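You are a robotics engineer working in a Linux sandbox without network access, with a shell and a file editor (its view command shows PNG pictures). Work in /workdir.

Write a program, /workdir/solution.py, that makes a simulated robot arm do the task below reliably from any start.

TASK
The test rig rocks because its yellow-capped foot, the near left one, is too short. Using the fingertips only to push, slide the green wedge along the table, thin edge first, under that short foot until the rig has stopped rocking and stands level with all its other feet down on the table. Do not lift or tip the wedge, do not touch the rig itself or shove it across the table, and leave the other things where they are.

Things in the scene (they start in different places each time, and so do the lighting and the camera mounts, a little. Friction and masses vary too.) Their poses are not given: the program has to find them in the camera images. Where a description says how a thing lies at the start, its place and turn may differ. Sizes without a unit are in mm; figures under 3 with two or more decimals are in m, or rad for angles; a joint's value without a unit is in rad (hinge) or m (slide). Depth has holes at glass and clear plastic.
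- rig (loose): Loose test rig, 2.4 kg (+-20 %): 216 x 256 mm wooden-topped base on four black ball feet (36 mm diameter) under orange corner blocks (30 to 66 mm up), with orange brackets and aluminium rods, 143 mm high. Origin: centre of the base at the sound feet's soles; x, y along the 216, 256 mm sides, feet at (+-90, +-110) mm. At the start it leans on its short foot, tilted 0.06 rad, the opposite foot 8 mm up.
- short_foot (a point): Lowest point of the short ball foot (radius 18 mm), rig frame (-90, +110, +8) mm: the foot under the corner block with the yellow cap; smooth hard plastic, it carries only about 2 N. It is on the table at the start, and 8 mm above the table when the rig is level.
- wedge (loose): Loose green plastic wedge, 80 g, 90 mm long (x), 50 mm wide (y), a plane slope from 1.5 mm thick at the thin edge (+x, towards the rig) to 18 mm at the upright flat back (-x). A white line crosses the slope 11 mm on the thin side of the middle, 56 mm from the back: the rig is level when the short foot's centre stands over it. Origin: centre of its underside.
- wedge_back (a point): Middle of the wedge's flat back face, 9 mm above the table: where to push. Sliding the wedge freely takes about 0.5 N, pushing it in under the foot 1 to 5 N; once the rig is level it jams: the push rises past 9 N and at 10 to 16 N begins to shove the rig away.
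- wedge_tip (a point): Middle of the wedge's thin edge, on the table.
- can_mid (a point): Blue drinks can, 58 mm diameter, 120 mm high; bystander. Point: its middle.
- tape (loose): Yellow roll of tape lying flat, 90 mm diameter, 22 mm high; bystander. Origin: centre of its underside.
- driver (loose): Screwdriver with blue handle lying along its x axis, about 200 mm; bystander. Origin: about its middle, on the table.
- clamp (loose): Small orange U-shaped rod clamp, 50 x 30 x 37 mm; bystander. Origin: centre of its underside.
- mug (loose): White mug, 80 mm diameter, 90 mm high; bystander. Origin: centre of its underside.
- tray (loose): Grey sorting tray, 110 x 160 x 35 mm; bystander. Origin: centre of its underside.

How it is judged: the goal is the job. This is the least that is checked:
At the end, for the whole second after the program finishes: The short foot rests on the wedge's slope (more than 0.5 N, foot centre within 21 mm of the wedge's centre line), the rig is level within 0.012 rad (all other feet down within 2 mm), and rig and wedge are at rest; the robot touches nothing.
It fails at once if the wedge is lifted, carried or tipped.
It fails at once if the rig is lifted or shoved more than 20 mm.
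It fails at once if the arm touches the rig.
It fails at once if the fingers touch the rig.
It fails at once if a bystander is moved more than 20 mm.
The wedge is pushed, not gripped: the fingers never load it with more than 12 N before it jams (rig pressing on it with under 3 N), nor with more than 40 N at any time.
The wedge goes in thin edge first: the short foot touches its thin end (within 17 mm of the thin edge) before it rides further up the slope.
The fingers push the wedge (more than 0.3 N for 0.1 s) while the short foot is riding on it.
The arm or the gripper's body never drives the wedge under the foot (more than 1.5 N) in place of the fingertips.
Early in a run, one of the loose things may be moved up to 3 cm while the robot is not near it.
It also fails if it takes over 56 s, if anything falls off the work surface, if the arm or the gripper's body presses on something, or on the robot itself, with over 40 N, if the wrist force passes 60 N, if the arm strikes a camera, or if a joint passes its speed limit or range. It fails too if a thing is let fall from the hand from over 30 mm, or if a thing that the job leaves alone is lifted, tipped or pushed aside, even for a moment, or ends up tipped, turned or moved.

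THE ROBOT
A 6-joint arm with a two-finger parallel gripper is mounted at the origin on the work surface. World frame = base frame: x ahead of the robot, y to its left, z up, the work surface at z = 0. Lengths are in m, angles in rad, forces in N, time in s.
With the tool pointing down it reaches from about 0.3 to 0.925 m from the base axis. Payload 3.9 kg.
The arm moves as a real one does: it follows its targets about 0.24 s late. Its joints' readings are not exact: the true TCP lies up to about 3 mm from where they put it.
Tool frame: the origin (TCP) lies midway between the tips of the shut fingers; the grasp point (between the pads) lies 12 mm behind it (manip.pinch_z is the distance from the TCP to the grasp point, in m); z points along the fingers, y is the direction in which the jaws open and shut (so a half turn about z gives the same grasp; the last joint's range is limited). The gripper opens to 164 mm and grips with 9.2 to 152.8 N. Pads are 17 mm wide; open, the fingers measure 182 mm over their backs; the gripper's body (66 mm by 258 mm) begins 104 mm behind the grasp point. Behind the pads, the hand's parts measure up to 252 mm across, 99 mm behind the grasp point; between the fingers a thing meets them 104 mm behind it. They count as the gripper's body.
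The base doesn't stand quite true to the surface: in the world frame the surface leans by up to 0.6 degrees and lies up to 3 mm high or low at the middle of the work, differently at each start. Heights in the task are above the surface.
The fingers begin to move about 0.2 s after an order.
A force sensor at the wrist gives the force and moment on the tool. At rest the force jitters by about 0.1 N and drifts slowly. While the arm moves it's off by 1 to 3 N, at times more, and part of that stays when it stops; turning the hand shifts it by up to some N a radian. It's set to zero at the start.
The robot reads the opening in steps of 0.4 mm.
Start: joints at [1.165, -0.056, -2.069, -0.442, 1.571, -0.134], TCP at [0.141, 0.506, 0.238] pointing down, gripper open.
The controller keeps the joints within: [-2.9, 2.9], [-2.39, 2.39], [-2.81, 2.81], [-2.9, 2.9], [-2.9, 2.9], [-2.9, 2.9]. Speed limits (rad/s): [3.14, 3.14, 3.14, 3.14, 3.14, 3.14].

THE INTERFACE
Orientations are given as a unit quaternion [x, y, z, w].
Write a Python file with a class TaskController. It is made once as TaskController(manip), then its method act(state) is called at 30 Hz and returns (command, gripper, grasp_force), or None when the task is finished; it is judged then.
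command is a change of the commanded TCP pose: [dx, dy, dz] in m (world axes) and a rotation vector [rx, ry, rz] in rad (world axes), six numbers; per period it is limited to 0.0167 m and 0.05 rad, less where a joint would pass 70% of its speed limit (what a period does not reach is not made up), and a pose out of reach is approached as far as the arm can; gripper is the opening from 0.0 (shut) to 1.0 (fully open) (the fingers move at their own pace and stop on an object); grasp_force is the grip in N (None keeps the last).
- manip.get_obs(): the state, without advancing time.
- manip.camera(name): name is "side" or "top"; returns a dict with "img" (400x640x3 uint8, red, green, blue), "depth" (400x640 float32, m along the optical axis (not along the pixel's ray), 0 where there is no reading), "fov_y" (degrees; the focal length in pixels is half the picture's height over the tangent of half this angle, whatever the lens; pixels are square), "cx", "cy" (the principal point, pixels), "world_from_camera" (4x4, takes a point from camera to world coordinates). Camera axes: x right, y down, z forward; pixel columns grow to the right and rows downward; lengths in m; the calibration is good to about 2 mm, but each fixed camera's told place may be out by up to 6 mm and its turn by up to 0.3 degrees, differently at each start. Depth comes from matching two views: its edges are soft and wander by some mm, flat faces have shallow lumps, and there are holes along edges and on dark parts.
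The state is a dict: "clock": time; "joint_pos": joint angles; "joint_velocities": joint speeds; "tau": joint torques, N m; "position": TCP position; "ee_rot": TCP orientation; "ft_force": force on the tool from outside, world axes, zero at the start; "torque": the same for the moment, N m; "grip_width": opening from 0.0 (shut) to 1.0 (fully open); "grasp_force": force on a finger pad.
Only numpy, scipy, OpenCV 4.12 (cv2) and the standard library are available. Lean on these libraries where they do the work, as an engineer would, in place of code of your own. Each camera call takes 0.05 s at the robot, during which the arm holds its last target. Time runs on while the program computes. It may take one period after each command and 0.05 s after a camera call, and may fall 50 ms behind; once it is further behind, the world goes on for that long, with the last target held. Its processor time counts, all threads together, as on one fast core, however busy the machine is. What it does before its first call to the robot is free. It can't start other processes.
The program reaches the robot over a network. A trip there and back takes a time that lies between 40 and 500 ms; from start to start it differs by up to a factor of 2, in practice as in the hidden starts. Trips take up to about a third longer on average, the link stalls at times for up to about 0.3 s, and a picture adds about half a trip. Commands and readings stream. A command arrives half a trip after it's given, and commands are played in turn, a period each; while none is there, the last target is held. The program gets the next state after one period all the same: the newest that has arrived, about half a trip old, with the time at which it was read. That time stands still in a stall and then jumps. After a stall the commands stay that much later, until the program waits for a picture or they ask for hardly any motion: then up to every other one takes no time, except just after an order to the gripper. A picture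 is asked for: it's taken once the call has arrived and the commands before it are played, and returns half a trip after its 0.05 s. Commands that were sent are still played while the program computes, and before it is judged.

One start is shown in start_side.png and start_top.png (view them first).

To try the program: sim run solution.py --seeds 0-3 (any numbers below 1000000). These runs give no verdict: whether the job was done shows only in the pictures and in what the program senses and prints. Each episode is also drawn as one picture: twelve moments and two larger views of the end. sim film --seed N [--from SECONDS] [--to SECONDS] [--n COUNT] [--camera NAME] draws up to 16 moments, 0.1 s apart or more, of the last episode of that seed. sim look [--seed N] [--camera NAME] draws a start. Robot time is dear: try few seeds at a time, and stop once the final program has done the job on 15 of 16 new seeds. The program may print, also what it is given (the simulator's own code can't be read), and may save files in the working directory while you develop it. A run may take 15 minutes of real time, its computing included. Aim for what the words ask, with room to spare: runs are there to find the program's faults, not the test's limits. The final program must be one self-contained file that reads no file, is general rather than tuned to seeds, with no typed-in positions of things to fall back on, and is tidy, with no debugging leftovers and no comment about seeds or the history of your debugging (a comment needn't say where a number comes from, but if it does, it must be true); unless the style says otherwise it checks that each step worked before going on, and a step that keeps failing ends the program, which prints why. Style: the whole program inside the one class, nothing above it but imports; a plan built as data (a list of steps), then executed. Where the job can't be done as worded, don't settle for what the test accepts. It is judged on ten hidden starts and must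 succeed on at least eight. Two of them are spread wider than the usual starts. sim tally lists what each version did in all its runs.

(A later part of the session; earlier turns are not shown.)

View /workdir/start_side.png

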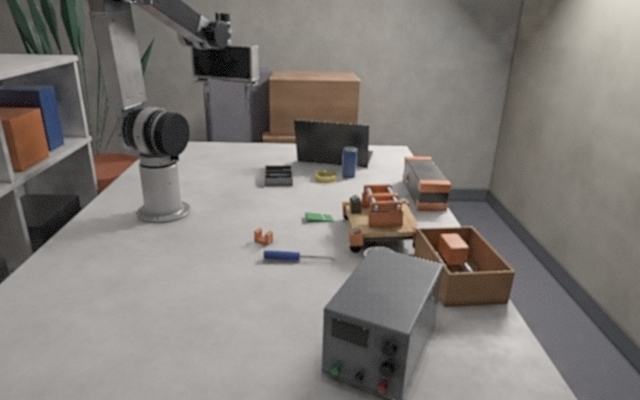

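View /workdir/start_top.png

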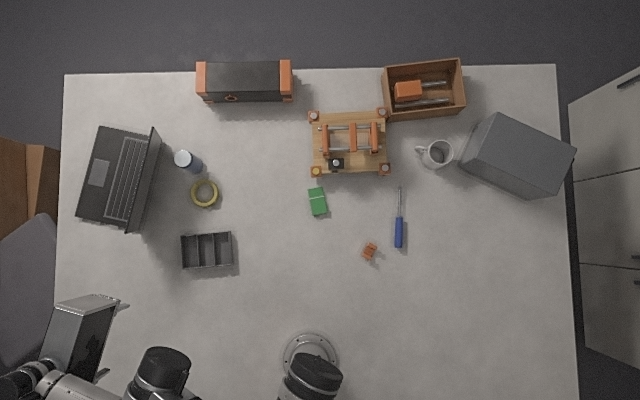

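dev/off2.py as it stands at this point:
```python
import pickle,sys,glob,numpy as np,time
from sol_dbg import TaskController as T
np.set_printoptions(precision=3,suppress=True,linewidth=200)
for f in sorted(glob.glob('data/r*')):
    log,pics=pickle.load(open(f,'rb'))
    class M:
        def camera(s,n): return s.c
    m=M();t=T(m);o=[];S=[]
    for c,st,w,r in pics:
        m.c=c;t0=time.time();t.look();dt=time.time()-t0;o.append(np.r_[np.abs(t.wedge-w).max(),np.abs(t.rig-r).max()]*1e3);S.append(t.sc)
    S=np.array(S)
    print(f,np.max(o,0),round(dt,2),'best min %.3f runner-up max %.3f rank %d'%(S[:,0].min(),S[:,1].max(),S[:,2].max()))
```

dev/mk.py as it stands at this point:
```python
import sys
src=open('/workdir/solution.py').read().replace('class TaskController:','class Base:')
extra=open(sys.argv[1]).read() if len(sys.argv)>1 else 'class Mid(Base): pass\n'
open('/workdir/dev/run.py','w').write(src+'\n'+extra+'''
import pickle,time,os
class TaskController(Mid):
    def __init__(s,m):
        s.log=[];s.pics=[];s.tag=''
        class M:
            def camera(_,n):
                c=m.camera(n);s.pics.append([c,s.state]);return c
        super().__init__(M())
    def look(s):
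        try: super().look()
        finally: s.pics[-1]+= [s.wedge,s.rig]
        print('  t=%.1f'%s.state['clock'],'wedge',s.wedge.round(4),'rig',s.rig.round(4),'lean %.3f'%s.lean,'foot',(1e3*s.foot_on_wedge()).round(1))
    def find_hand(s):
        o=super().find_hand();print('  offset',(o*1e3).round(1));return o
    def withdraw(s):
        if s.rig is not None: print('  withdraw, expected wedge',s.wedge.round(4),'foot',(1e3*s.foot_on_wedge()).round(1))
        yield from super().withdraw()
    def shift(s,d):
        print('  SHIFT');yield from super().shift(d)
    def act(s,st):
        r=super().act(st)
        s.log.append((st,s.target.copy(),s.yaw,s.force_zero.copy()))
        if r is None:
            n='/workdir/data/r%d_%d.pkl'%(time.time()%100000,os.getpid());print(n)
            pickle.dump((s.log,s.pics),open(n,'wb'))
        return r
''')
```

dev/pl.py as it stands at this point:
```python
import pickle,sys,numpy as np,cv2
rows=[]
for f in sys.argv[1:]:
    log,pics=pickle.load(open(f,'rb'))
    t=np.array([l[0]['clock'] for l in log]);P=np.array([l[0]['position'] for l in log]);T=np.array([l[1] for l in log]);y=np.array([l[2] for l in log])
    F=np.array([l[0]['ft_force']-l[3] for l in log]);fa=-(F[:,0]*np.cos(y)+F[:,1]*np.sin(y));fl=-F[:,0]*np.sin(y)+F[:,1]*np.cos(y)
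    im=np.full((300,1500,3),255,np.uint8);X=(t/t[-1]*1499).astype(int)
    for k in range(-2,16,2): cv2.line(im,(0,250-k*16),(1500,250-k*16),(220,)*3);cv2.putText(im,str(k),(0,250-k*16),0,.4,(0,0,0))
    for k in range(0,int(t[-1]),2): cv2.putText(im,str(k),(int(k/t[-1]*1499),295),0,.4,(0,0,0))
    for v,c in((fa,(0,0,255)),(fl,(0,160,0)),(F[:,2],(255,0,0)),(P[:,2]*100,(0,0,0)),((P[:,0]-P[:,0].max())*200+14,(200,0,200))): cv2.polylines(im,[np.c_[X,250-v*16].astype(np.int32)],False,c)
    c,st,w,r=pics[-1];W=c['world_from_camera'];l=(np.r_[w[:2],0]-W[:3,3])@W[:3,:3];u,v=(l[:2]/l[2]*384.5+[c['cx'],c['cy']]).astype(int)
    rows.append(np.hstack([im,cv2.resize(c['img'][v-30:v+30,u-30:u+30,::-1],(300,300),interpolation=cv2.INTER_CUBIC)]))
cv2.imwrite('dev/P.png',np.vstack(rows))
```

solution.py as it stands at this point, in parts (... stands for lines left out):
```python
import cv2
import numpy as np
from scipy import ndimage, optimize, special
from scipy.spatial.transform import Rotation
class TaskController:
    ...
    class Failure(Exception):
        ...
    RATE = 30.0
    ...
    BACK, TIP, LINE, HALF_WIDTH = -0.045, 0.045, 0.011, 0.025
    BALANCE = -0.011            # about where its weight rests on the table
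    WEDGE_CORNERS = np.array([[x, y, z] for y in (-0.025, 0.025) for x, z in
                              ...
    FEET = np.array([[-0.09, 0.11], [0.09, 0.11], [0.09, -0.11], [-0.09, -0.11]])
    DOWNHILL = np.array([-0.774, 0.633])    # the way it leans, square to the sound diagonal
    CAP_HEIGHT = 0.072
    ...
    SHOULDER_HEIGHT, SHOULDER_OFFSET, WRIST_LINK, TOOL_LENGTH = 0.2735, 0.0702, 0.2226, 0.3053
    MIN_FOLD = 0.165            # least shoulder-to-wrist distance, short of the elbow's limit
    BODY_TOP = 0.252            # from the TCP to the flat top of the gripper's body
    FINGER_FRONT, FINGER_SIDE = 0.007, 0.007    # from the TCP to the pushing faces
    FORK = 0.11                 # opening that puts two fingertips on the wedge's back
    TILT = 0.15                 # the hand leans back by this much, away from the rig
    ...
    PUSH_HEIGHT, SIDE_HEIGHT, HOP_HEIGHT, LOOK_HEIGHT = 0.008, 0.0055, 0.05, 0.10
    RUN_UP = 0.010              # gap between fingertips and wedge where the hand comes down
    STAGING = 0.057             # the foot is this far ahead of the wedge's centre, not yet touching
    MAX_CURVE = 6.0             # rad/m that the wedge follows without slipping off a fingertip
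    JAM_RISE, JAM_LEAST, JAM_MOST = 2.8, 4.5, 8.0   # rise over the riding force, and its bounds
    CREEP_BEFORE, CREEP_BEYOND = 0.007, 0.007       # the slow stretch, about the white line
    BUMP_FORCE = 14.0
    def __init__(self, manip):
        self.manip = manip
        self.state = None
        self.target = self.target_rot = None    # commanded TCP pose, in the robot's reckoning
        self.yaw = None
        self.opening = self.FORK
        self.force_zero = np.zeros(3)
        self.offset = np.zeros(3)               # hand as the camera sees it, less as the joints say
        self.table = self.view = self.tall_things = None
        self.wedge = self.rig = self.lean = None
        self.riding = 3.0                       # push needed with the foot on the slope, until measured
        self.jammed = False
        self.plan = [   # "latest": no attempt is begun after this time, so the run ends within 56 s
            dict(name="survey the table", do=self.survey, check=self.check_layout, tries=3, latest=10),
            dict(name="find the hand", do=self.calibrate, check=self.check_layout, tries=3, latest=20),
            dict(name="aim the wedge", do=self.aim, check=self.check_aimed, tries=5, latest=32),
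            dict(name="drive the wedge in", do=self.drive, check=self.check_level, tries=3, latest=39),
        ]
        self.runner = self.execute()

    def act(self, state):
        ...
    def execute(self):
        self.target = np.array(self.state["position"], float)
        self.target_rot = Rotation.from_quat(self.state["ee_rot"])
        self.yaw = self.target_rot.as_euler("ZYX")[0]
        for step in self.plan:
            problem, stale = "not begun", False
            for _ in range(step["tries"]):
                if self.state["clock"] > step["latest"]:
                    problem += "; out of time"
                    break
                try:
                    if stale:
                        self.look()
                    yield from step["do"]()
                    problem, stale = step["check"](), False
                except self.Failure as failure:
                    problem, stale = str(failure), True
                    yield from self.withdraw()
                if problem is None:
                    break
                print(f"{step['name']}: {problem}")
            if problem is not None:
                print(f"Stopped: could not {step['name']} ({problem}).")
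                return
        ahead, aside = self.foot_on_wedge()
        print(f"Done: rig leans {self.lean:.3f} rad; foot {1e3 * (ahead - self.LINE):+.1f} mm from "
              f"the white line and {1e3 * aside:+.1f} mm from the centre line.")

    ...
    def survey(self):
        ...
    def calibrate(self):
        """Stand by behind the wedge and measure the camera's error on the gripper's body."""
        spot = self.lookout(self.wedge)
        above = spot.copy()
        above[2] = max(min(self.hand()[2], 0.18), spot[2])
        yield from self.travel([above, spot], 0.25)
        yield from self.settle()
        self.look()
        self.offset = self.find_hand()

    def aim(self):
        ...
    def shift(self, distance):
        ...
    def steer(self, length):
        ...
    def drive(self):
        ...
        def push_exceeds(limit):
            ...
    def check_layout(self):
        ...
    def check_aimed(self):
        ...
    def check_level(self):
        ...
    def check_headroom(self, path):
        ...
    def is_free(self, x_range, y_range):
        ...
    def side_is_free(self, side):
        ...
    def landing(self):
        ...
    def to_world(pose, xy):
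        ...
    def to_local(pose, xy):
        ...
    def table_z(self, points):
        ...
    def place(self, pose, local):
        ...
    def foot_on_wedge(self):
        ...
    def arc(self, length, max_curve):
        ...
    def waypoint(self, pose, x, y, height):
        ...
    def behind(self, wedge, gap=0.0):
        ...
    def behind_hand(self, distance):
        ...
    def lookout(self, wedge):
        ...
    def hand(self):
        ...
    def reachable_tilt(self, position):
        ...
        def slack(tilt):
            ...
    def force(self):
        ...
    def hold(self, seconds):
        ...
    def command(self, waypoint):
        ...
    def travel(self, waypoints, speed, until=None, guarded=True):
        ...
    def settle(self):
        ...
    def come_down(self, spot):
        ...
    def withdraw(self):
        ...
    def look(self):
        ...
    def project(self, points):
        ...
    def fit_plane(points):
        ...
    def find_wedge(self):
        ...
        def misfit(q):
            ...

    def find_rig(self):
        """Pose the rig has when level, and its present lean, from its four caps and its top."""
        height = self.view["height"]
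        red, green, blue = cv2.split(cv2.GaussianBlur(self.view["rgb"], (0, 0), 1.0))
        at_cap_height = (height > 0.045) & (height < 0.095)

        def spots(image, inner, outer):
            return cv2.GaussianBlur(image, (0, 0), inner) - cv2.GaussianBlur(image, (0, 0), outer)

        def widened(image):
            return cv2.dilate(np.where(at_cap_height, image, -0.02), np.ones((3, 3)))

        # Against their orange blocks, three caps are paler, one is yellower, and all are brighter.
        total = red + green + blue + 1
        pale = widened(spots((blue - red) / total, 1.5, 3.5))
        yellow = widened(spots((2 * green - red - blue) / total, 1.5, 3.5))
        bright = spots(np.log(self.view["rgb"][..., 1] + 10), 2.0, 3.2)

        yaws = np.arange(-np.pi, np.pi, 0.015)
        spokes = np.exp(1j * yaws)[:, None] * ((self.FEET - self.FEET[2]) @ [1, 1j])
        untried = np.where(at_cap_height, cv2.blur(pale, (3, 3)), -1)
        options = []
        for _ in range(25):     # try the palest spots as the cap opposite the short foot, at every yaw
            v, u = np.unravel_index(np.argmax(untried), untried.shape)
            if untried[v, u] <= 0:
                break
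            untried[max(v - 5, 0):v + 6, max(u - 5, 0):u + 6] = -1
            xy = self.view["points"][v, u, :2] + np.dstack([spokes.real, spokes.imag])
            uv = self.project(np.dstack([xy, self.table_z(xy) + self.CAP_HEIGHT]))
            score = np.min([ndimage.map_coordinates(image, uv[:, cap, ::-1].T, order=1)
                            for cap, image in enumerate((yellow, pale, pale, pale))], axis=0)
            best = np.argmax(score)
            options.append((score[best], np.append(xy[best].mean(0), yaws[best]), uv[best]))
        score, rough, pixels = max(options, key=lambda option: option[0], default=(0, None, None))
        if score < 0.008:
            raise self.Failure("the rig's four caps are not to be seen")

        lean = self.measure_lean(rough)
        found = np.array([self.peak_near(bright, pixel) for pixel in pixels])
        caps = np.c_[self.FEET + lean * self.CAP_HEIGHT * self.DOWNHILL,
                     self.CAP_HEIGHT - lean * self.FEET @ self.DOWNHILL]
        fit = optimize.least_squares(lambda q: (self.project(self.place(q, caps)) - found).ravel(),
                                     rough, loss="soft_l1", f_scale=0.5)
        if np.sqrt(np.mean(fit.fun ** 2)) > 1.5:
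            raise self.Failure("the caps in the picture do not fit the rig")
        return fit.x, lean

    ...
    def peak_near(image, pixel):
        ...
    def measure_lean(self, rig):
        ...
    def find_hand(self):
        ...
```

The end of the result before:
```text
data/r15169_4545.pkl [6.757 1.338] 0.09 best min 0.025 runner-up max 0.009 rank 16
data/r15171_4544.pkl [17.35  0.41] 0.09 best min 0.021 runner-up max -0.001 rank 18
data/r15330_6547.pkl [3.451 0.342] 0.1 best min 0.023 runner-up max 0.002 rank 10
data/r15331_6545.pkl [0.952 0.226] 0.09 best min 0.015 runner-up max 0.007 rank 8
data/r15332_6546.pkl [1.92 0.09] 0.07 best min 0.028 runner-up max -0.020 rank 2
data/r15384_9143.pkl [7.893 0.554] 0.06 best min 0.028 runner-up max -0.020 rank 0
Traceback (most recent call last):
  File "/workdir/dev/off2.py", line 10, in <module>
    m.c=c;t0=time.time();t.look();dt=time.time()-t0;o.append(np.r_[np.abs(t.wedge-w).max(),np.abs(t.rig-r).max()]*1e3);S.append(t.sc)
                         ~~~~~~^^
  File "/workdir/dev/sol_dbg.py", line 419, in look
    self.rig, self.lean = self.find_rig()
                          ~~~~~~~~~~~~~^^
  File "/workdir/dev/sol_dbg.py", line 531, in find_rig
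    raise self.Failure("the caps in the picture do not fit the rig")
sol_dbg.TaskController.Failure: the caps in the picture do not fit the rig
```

```bash
cd /workdir; cat > dev/m.py <<'E'
import pickle,sys,glob,numpy as np,cv2
from sol_dbg import TaskController as T
rows=[]
for f in ['r15917','r15427','r15892','r15331','r15171']:
    log,pics=pickle.load(open(glob.glob('data/%s*'%f)[0],'rb'))
    class M:
        def camera(s,n): return s.c
    m=M();t=T(m);m.c=pics[0][0]
    try:t.look()
    except Exception as e:print(f,e)
    m.c,_,w,r=pics[3 if len(pics)>3 else 2]
    try:t.look()
    except Exception as e:print(f,e)
    u,v=t.project(t.place(r,np.array([[0,0,.07]])))[0].astype(int)
    red,green,blue=cv2.split(cv2.GaussianBlur(t.view['rgb'],(0,0),1));tot=red+green+blue+1;h=t.view['height'];ok=(h>.045)&(h<.095)
    sp=lambda i,a,b:cv2.GaussianBlur(i,(0,0),a)-cv2.GaussianBlur(i,(0,0),b)
    K=cv2.getStructuringElement(cv2.MORPH_ELLIPSE,(11,11))
    th=lambda i:cv2.morphologyEx(i,cv2.MORPH_TOPHAT,K)
    maps=[sp((blue-red)/tot,1.5,3.5),sp((2*green-red-blue)/tot,1.5,3.5),th((blue-red)/tot)/2,(2*green-red-blue)/tot/2]
    row=[m.c['img'][...,::-1]]+[cv2.applyColorMap(np.clip(x*ok/.06*255,0,255).astype(np.uint8),cv2.COLORMAP_TURBO) for x in maps]
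    rows.append(np.hstack([cv2.resize(x[v-60:v+60,u-60:u+60],None,fx=3,fy=3,interpolation=cv2.INTER_NEAREST) for x in row]))
cv2.imwrite('dev/M.png',np.vstack(rows))
E
python3 dev/m.py
```

View /workdir/dev/M.png

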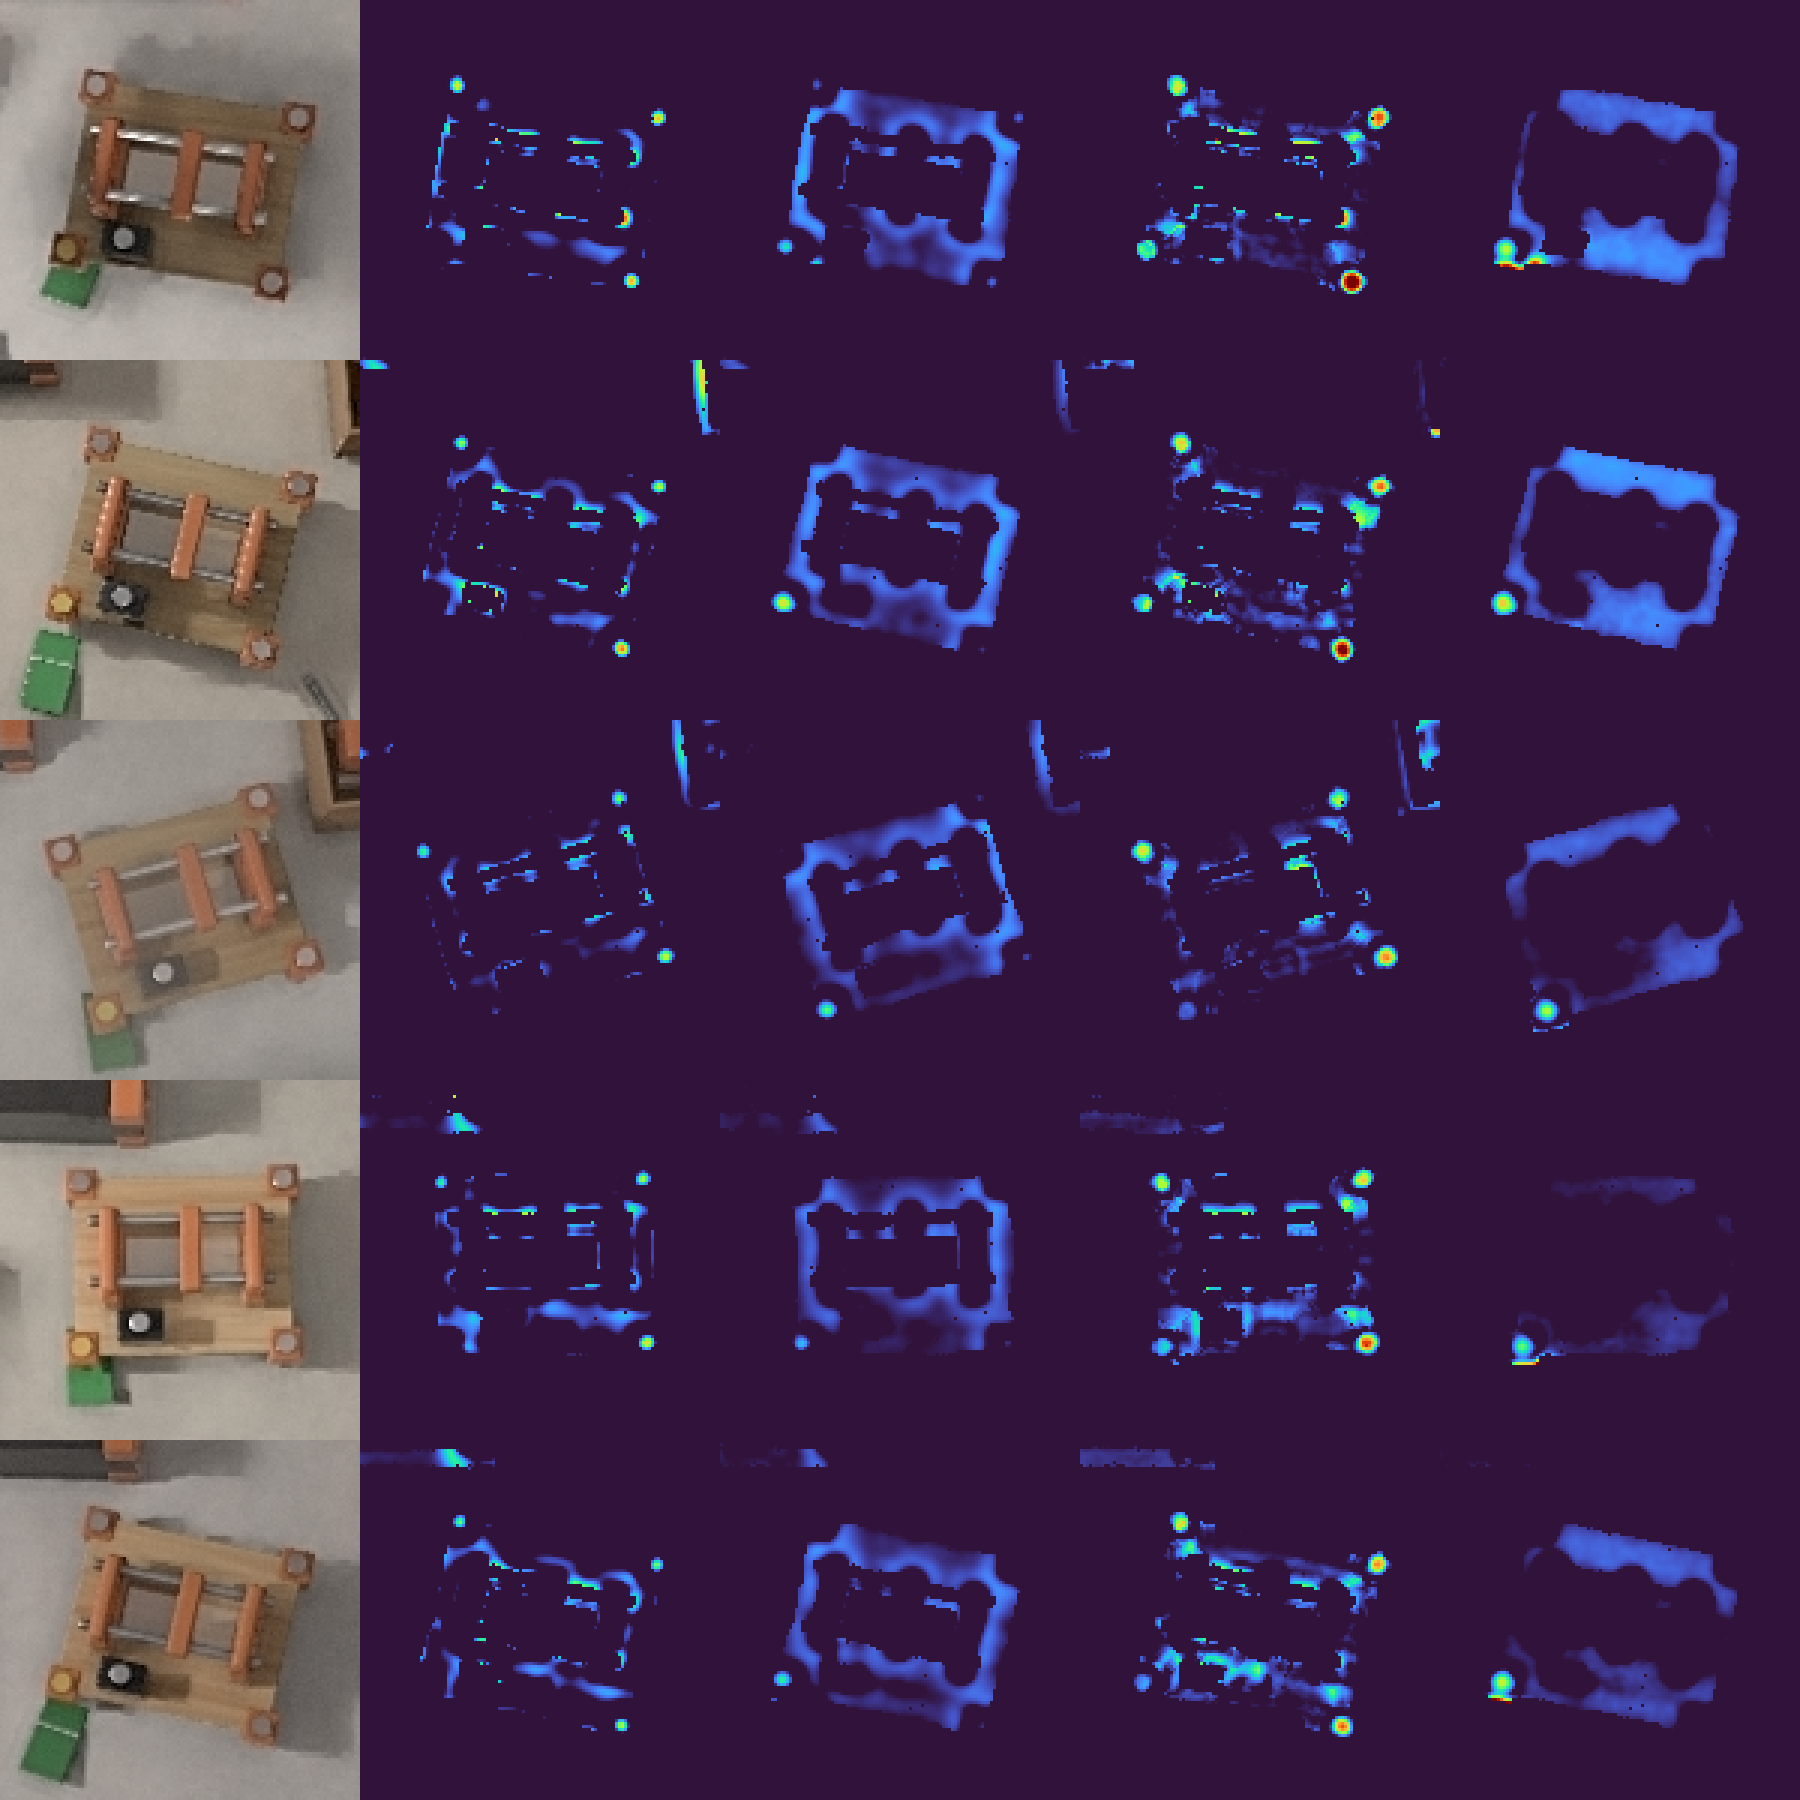

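```bash
cd /workdir; python3 - <<'E'
s=open('solution.py').read()
def rep(a,b,n=1):
    global s
    assert s.count(a)==n,(a,s.count(a)); s=s.replace(a,b)
def span(a,b,new):
    global s
    i=s.index(a);j=s.index(b,i);s=s[:i]+new+s[j:]
span('''
        def spots(image''','''        yaws = np.arange''','''
        # Against their orange blocks, three caps are paler, one is yellower, and all are brighter.
        total = red + green + blue + 1
        pale = cv2.morphologyEx((blue - red) / total, cv2.MORPH_TOPHAT,
                                cv2.getStructuringElement(cv2.MORPH_ELLIPSE, (11, 11)))
        pale = cv2.GaussianBlur(np.where(at_cap_height, pale, 0), (0, 0), 1.5)
        yellow = cv2.GaussianBlur(np.where(at_cap_height, (2 * green - red - blue) / total, 0), (0, 0), 1.0)
        yellow = cv2.dilate(yellow, np.ones((3, 3)))
        light = np.log(self.view["rgb"][..., 1] + 10)
        bright = cv2.GaussianBlur(light, (0, 0), 2.0) - cv2.GaussianBlur(light, (0, 0), 3.2)

''')
rep("cv2.blur(pale, (3, 3)), -1)","pale, -1)")
rep("self.FEET - self.FEET[2]","self.FEET - self.FEET[3]")
rep("as the cap opposite the short foot, at","as the near right cap, at")
rep("score < 0.008","score < 0.015")
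open('solution.py','w').write(s)
E
sed 's/        if score < 0.015:/        self.sc=sorted([o[0] for o in options])[::-1][:2]+[int(np.argmax([o[0] for o in options]))]\n&/' solution.py > dev/sol_dbg.py; python3 dev/off2.py
```

```text
data/r15169_4545.pkl [6.757 1.268] 0.08 best min 0.042 runner-up max 0.002 rank 1
data/r15171_4544.pkl [17.35   0.116] 0.09 best min 0.044 runner-up max 0.000 rank 1
data/r15330_6547.pkl [3.451 0.119] 0.11 best min 0.042 runner-up max 0.004 rank 0
data/r15331_6545.pkl [0.952 0.155] 0.11 best min 0.037 runner-up max 0.000 rank 0
data/r15332_6546.pkl [1.92  0.094] 0.09 best min 0.043 runner-up max 0.000 rank 0
data/r15384_9143.pkl [7.893 0.578] 0.08 best min 0.047 runner-up max 0.000 rank 1
data/r15427_10094.pkl [4.104 0.219] 0.09 best min 0.044 runner-up max 0.000 rank 0
data/r15463_11291.pkl [6.067 0.067] 0.08 best min 0.046 runner-up max 0.000 rank 0
data/r15892_20476.pkl [0.007 0.133] 0.1 best min 0.039 runner-up max 0.002 rank 0
data/r15897_20478.pkl [0.002 0.116] 0.14 best min 0.057 runner-up max 0.000 rank 0
data/r15897_20484.pkl [5.887 0.141] 0.07 best min 0.047 runner-up max 0.000 rank 0
data/r15917_20487.pkl [ 0.016 17.489] 0.11 best min 0.045 runner-up max 0.003 rank 0
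```

```bash
cd /workdir; python3 - <<'E'
s=open('solution.py').read()
def rep(a,b,n=1):
    global s
    assert s.count(a)==n,(a,s.count(a)); s=s.replace(a,b)
rep("range(25):     #","range(10):     #")
rep("        self.wedge = self.rig = self.lean = None\n","        self.wedge = self.rig = self.lean = self.foot_before = None\n")
rep('''        self.offset = self.find_hand()
''','''        self.offset = self.find_hand()
        self.foot_before = self.to_world(self.rig, self.FEET[0])
''')
rep('''        print(f"Done: rig leans {self.lean:.3f} rad; foot {1e3 * (ahead - self.LINE):+.1f} mm from "
              f"the white line and {1e3 * aside:+.1f} mm from the centre line.")''','''        moved = np.linalg.norm(self.to_world(self.rig, self.FEET[0]) - self.foot_before)
        print(f"Done: the rig leans {self.lean:.3f} rad and has moved {1e3 * moved:.1f} mm; its foot is "
              f"{1e3 * (ahead - self.LINE):+.1f} mm from the white line, {1e3 * aside:+.1f} mm off centre.")''')
open('solution.py','w').write(s)
E
sed -n 1,260p solution.py; python3 dev/mk.py; for s in 157 100 122; do sim run dev/run.py --seeds $s > dev/o$s.txt & done; wait; cat dev/o{157,100,122}.txt;  python3 dev/pl.py $(ls -t data/r* | head -3)
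```

View /workdir/dev/P.png

```text
import cv2
import numpy as np
from scipy import ndimage, optimize, special
from scipy.spatial.transform import Rotation


class TaskController:
    """Levels the rig by pushing the wedge under its short foot with the fingertips.

    Everything is planned in the top camera's picture of the world. A pose on the table is
    (x, y, yaw); a hand waypoint is (x, y, height above the table, yaw). Motions are generators
    that yield one command per period.
    """

    class Failure(Exception):
        """A step cannot be done; the message says why."""

    RATE = 30.0

    # Wedge, in its own frame.
    BACK, TIP, LINE, HALF_WIDTH = -0.045, 0.045, 0.011, 0.025
    BALANCE = -0.011            # about where its weight rests on the table
    WEDGE_CORNERS = np.array([[x, y, z] for y in (-0.025, 0.025) for x, z in
                              ((-0.045, 0), (-0.045, 0.018), (0.045, 0), (0.045, 0.0015))])

    # Rig, in its own frame. The short foot comes first.
    FEET = np.array([[-0.09, 0.11], [0.09, 0.11], [0.09, -0.11], [-0.09, -0.11]])
    DOWNHILL = np.array([-0.774, 0.633])    # the way it leans, square to the sound diagonal
    CAP_HEIGHT = 0.072

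    # Arm and hand.
    SHOULDER_HEIGHT, SHOULDER_OFFSET, WRIST_LINK, TOOL_LENGTH = 0.2735, 0.0702, 0.2226, 0.3053
    MIN_FOLD = 0.165            # least shoulder-to-wrist distance, short of the elbow's limit
    BODY_TOP = 0.252            # from the TCP to the flat top of the gripper's body
    FINGER_FRONT, FINGER_SIDE = 0.007, 0.007    # from the TCP to the pushing faces
    FORK = 0.11                 # opening that puts two fingertips on the wedge's back
    TILT = 0.15                 # the hand leans back by this much, away from the rig

    # Pushing.
    PUSH_HEIGHT, SIDE_HEIGHT, HOP_HEIGHT, LOOK_HEIGHT = 0.008, 0.0055, 0.05, 0.10
    RUN_UP = 0.010              # gap between fingertips and wedge where the hand comes down
    STAGING = 0.057             # the foot is this far ahead of the wedge's centre, not yet touching
    MAX_CURVE = 6.0             # rad/m that the wedge follows without slipping off a fingertip
    JAM_RISE, JAM_LEAST, JAM_MOST = 2.8, 4.5, 8.0   # rise over the riding force, and its bounds
    CREEP_BEFORE, CREEP_BEYOND = 0.007, 0.007       # the slow stretch, about the white line
    BUMP_FORCE = 14.0

    def __init__(self, manip):
        self.manip = manip
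        self.state = None
        self.target = self.target_rot = None    # commanded TCP pose, in the robot's reckoning
        self.yaw = None
        self.opening = self.FORK
        self.force_zero = np.zeros(3)
        self.offset = np.zeros(3)               # hand as the camera sees it, less as the joints say
        self.table = self.view = self.tall_things = None
        self.wedge = self.rig = self.lean = self.foot_before = None
        self.riding = 3.0                       # push needed with the foot on the slope, until measured
        self.jammed = False
        self.plan = [   # "latest": no attempt is begun after this time, so the run ends within 56 s
            dict(name="survey the table", do=self.survey, check=self.check_layout, tries=3, latest=10),
            dict(name="find the hand", do=self.calibrate, check=self.check_layout, tries=3, latest=20),
            dict(name="aim the wedge", do=self.aim, check=self.check_aimed, tries=5, latest=32),
            dict(name="drive the wedge in", do=self.drive, check=self.check_level, tries=3, latest=39),
        ]
        self.runner = self.execute()

    def act(self, state):
        self.state = state
        command = next(self.runner, None)
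        return None if command is None else (command, self.opening, 20.0)

    def execute(self):
        self.target = np.array(self.state["position"], float)
        self.target_rot = Rotation.from_quat(self.state["ee_rot"])
        self.yaw = self.target_rot.as_euler("ZYX")[0]
        for step in self.plan:
            problem, stale = "not begun", False
            for _ in range(step["tries"]):
                if self.state["clock"] > step["latest"]:
                    problem += "; out of time"
                    break
                try:
                    if stale:
                        self.look()
                    yield from step["do"]()
                    problem, stale = step["check"](), False
                except self.Failure as failure:
                    problem, stale = str(failure), True
                    yield from self.withdraw()
                if problem is None:
                    break
                print(f"{step['name']}: {problem}")
            if problem is not None:
                print(f"Stopped: could not {step['name']} ({problem}).")
                return
        ahead, aside = self.foot_on_wedge()
        moved = np.linalg.norm(self.to_world(self.rig, self.FEET[0]) - self.foot_before)
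        print(f"Done: the rig leans {self.lean:.3f} rad and has moved {1e3 * moved:.1f} mm; its foot is "
              f"{1e3 * (ahead - self.LINE):+.1f} mm from the white line, {1e3 * aside:+.1f} mm off centre.")

    # ---- Steps

    def survey(self):
        """Find wedge and rig, and note what is tall enough to meet the gripper's body."""
        yield from self.hold(0.1)
        self.look()
        height = self.view["height"]
        tall = ndimage.binary_erosion((height > 0.105) & (height < 0.25))
        points = self.view["points"][tall][:, :2]
        self.tall_things = points[np.abs(self.to_local(self.rig, points)).max(1) > 0.15]

    def calibrate(self):
        """Stand by behind the wedge and measure the camera's error on the gripper's body."""
        spot = self.lookout(self.wedge)
        above = spot.copy()
        above[2] = max(min(self.hand()[2], 0.18), spot[2])
        yield from self.travel([above, spot], 0.25)
        yield from self.settle()
        self.look()
        self.offset = self.find_hand()
        self.foot_before = self.to_world(self.rig, self.FEET[0])

    def aim(self):
        """Bring the wedge to just before the foot, pointing at it."""
        if self.check_aimed() is None:
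            return
        ahead, aside = self.foot_on_wedge()
        room = max(ahead - self.STAGING, 0.0)
        steerable = self.MAX_CURVE * room * (ahead - self.BALANCE - room / 2)
        if abs(aside) > steerable + 0.005 and self.side_is_free(-np.sign(aside)):
            yield from self.shift(aside)
        else:
            yield from self.steer(room)

    def shift(self, distance):
        """Push the wedge sideways with the back of a shut fingertip."""
        way = np.sign(distance)
        contact = -way * (self.HALF_WIDTH + self.FINGER_SIDE)
        start, end, clear = (self.waypoint(self.wedge, self.BALANCE, contact + y, self.SIDE_HEIGHT)
                             for y in (-way * self.RUN_UP, distance, distance - way * 0.006))
        self.check_headroom([start, end])
        self.opening = 0.0
        yield from self.come_down(start)
        yield from self.travel([end], 0.025)
        yield from self.travel([clear], 0.04)
        self.wedge = np.append(self.to_world(self.wedge, [0, distance]), self.wedge[2])
        yield from self.withdraw()
        self.look()

    def steer(self, length):
        """Push the wedge forward on an arc that ends pointing at the foot."""
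        poses = self.arc(length, self.MAX_CURVE)
        path = [self.behind(pose) for pose in poses]
        self.check_headroom(path)
        self.opening = self.FORK
        yield from self.come_down(self.landing())
        yield from self.travel(path, 0.025)
        self.wedge = poses[-1]
        yield from self.withdraw()
        self.look()

    def drive(self):
        """Push the wedge under the foot, creeping over the last part, until it jams."""
        if self.check_level() is None:
            return
        ahead, aside = self.foot_on_wedge()
        to_go = ahead - self.LINE
        if abs(aside) > 0.019 or to_go < -0.002:
            raise self.Failure("the foot is where more pushing would not help")
        brisk = to_go - self.CREEP_BEFORE
        if brisk > 0:
            poses = self.arc(brisk, self.MAX_CURVE / 2)
            path = [self.behind(pose) for pose in poses]
            end = self.behind(poses[-1], -self.CREEP_BEFORE - self.CREEP_BEYOND)
        else:
            path = [self.behind(self.wedge, 0.003)]
            end = self.behind(self.wedge, -to_go - self.CREEP_BEYOND)
        self.check_headroom(path + [end])
        self.opening = self.FORK
        yield from self.come_down(self.landing())
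        yield from self.settle()

        pushes = []

        def push_exceeds(limit):
            pushes.append(-self.force()[:2] @ [np.cos(self.yaw), np.sin(self.yaw)])
            return np.mean(pushes[-3:]) > limit

        self.jammed = yield from self.travel(path, 0.014, lambda: push_exceeds(self.JAM_MOST))
        if not self.jammed:
            if brisk > 0.02:
                self.riding = np.median(pushes[-30:])
            limit = np.clip(self.riding + self.JAM_RISE, self.JAM_LEAST, self.JAM_MOST)
            self.jammed = yield from self.travel([end], 0.002, lambda: push_exceeds(limit))
        hand = self.hand()[[0, 1, 3]]
        self.wedge = np.append(self.to_world(hand, [self.FINGER_FRONT - self.BACK, 0]), self.yaw)
        yield from self.withdraw()
        self.look()

    # ---- Checks: each returns what is wrong, or None

    def check_layout(self):
        ahead, aside = self.foot_on_wedge()
        if ahead < self.TIP - 0.010 or abs(aside) > 1.5 * ahead:
            return "the wedge's thin edge does not face the short foot"
        if np.cos(self.wedge[2] - self.rig[2]) < np.cos(0.8):
            return "the wedge lies at an angle where the hand would meet the rig"
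        return None

    def check_aimed(self):
        ahead, aside = self.foot_on_wedge()
        tolerance = 0.008 if self.side_is_free(-np.sign(aside)) else 0.017
        if abs(aside) > tolerance or ahead > self.STAGING + 0.012:
            return f"not there yet, foot {1e3 * ahead:.0f} mm ahead and {1e3 * aside:+.0f} mm aside"
        return None

    def check_level(self):
        ahead, aside = self.foot_on_wedge()
        if not self.jammed and ahead > self.LINE - 0.002:
            return "the wedge has not jammed"
        if not -0.010 < ahead - self.LINE < 0.005 or abs(aside) > 0.019:
            return (f"the foot is {1e3 * (ahead - self.LINE):+.0f} mm from the white line and "
                    f"{1e3 * aside:+.0f} mm from the centre line")
        if abs(self.lean) > 0.03:
            return f"the rig still leans by {self.lean:.3f} rad"
        return None

    def check_headroom(self, path):
        for x, y, _, yaw in path:
            local = self.to_local((x, y, yaw), self.tall_things)
            if np.sum((np.abs(local[:, 0] + 0.015) < 0.033) & (np.abs(local[:, 1]) < 0.129)) > 3:
                raise self.Failure("a tall thing stands in the way of the gripper's body")

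    def is_free(self, x_range, y_range):
        """Whether no low thing lies in that rectangle of the wedge's frame."""
        height = self.view["height"]
        arm_edge = cv2.dilate((height > 0.1).astype(np.uint8), np.ones((9, 9))) > 0
        low = (height > 0.012) & ~arm_edge
        x, y = self.to_local(self.wedge, self.view["points"][low][:, :2]).T
        inside = (x > min(x_range)) & (x < max(x_range)) & (y > min(y_range)) & (y < max(y_range))
        return inside.sum() < 4

    def side_is_free(self, side):
        """Whether the shut fingers can come down on that side (+1 left, -1 right) of the wedge."""
        width = self.RUN_UP + 2 * self.FINGER_SIDE + 0.006
        return self.is_free((self.BALANCE - 0.018, self.BALANCE + 0.018),
                            (side * (self.HALF_WIDTH + 0.007), side * (self.HALF_WIDTH + width)))

    def landing(self):
        """Waypoint behind the wedge where the fingers can come down clear of other things."""
        for gap in (self.RUN_UP, self.RUN_UP / 2):
            rear = self.BACK - gap - 2 * self.FINGER_FRONT - 0.006
            if self.is_free((rear, self.BACK - 0.007), (-0.02, 0.02)):
                return self.behind(self.wedge, gap)
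        raise self.Failure("there is no room for the fingers behind the wedge")

    # ---- Geometry

    @staticmethod
seed 157: ran (25.54 s)
  peaks (forces smoothed over 0.04 s; joint_speed as a share of its limit): {'wrist_N': 6.0, 'joint_speed': 0.29}
  printed:
      t=0.0 wedge [ 0.4554  0.2523 -0.0828] rig [ 0.6245  0.0995 -0.154 ] lean 0.057 foot [ 99.2 -22.2]
      t=3.7 wedge [ 0.4549  0.2526 -0.0834] rig [ 0.6242  0.0994 -0.1553] lean 0.057 foot [ 99.6 -22.4]
      offset [-1.1 -7.5  0.4]
      withdraw, expected wedge [ 0.496   0.2411 -0.3344] foot [59.4  0.4]
      t=10.1 wedge [ 0.4942  0.2408 -0.3151] rig [ 0.6244  0.0995 -0.1535] lean 0.057 foot [61.1  0.1]
      withdraw, expected wedge [ 0.5441  0.2246 -0.314 ] foot [ 8.6 -0. ]
      t=23.4 wedge [ 0.5447  0.2259 -0.2844] rig [ 0.6247  0.0994 -0.1513] lean -0.001 foot [ 8.5 -1.9]
    Done: the rig leans -0.001 rad and has moved 0.3 mm; its foot is -2.5 mm from the white line, -1.9 mm off centre.
    /workdir/data/r16060_24234.pkl
seed 157 drawn, picture: /workdir/pics/film_21_157.png
1 run
seed 100: ran (29.88 s, 0.19 s of it while the program computed)
  peaks (forces smoothed over 0.04 s; joint_speed as a share of its limit): {'wrist_N': 5.54, 'joint_speed': 0.3}
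  printed:
      t=0.0 wedge [ 0.4868  0.196  -0.0871] rig [ 0.6218  0.0475 -0.2247] lean 0.054 foot [ 73.4 -14.9]
      t=4.0 wedge [ 0.4868  0.1958 -0.089 ] rig [ 0.6215  0.0478 -0.2255] lean 0.050 foot [ 73.2 -14.2]
      offset [-2.8 -9.5 -1.3]
      SHIFT
      withdraw, expected wedge [ 0.4855  0.1816 -0.089 ] foot [73.2  0. ]
      t=10.2 wedge [ 0.4864  0.1845 -0.0612] rig [ 0.6217  0.0479 -0.2237] lean 0.053 foot [72.3 -4.9]
    aim the wedge: not there yet, foot 72 mm ahead and -5 mm aside
      withdraw, expected wedge [ 0.5016  0.1823 -0.1257] foot [57.1  0. ]
      t=15.3 wedge [ 0.5005  0.1822 -0.1216] rig [ 0.6219  0.0478 -0.2234] lean 0.057 foot [58.5 -0. ]
      withdraw, expected wedge [ 0.5491  0.1762 -0.1223] foot [9.5 0. ]
      t=27.9 wedge [ 0.5492  0.1772 -0.096 ] rig [ 0.6224  0.0475 -0.2201] lean -0.000 foot [ 9.6 -1.8]
    Done: the rig leans -0.000 rad and has moved 0.6 mm; its foot is -1.4 mm from the white line, -1.8 mm off centre.
    /workdir/data/r16064_24233.pkl
seed 100 drawn, picture: /workdir/pics/film_22_100.png
1 run
seed 122: ran (24.16 s, 0.07 s of it while the program computed)
  peaks (forces smoothed over 0.04 s; joint_speed as a share of its limit): {'wrist_N': 6.28, 'joint_speed': 0.3}
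  printed:
      t=0.0 wedge [ 0.5603  0.0105 -0.3008] rig [ 0.7127 -0.1229 -0.15  ] lean 0.050 foot [79.5 12.9]
      t=4.5 wedge [ 0.5602  0.0104 -0.3043] rig [ 0.7125 -0.1228 -0.1498] lean 0.048 foot [79.4 13.4]
      offset [-6.  -1.4  1.3]
      withdraw, expected wedge [ 0.5823  0.0066 -0.17  ] foot [58.   2.6]
      t=10.0 wedge [ 0.5812  0.0069 -0.1705] rig [ 0.7128 -0.1227 -0.1497] lean 0.051 foot [59.4  2.7]
      withdraw, expected wedge [ 0.6302  0.0007 -0.1155] foot [10.1 -0. ]
      t=22.3 wedge [ 0.6309  0.001  -0.1235] rig [ 0.7126 -0.1227 -0.1476] lean -0.003 foot [ 9.1 -0.5]
    Done: the rig leans -0.003 rad and has moved 0.2 mm; its foot is -1.9 mm from the white line, -0.5 mm off centre.
    /workdir/data/r16059_24228.pkl
seed 122 drawn, picture: /workdir/pics/film_20_122.png
1 run
```

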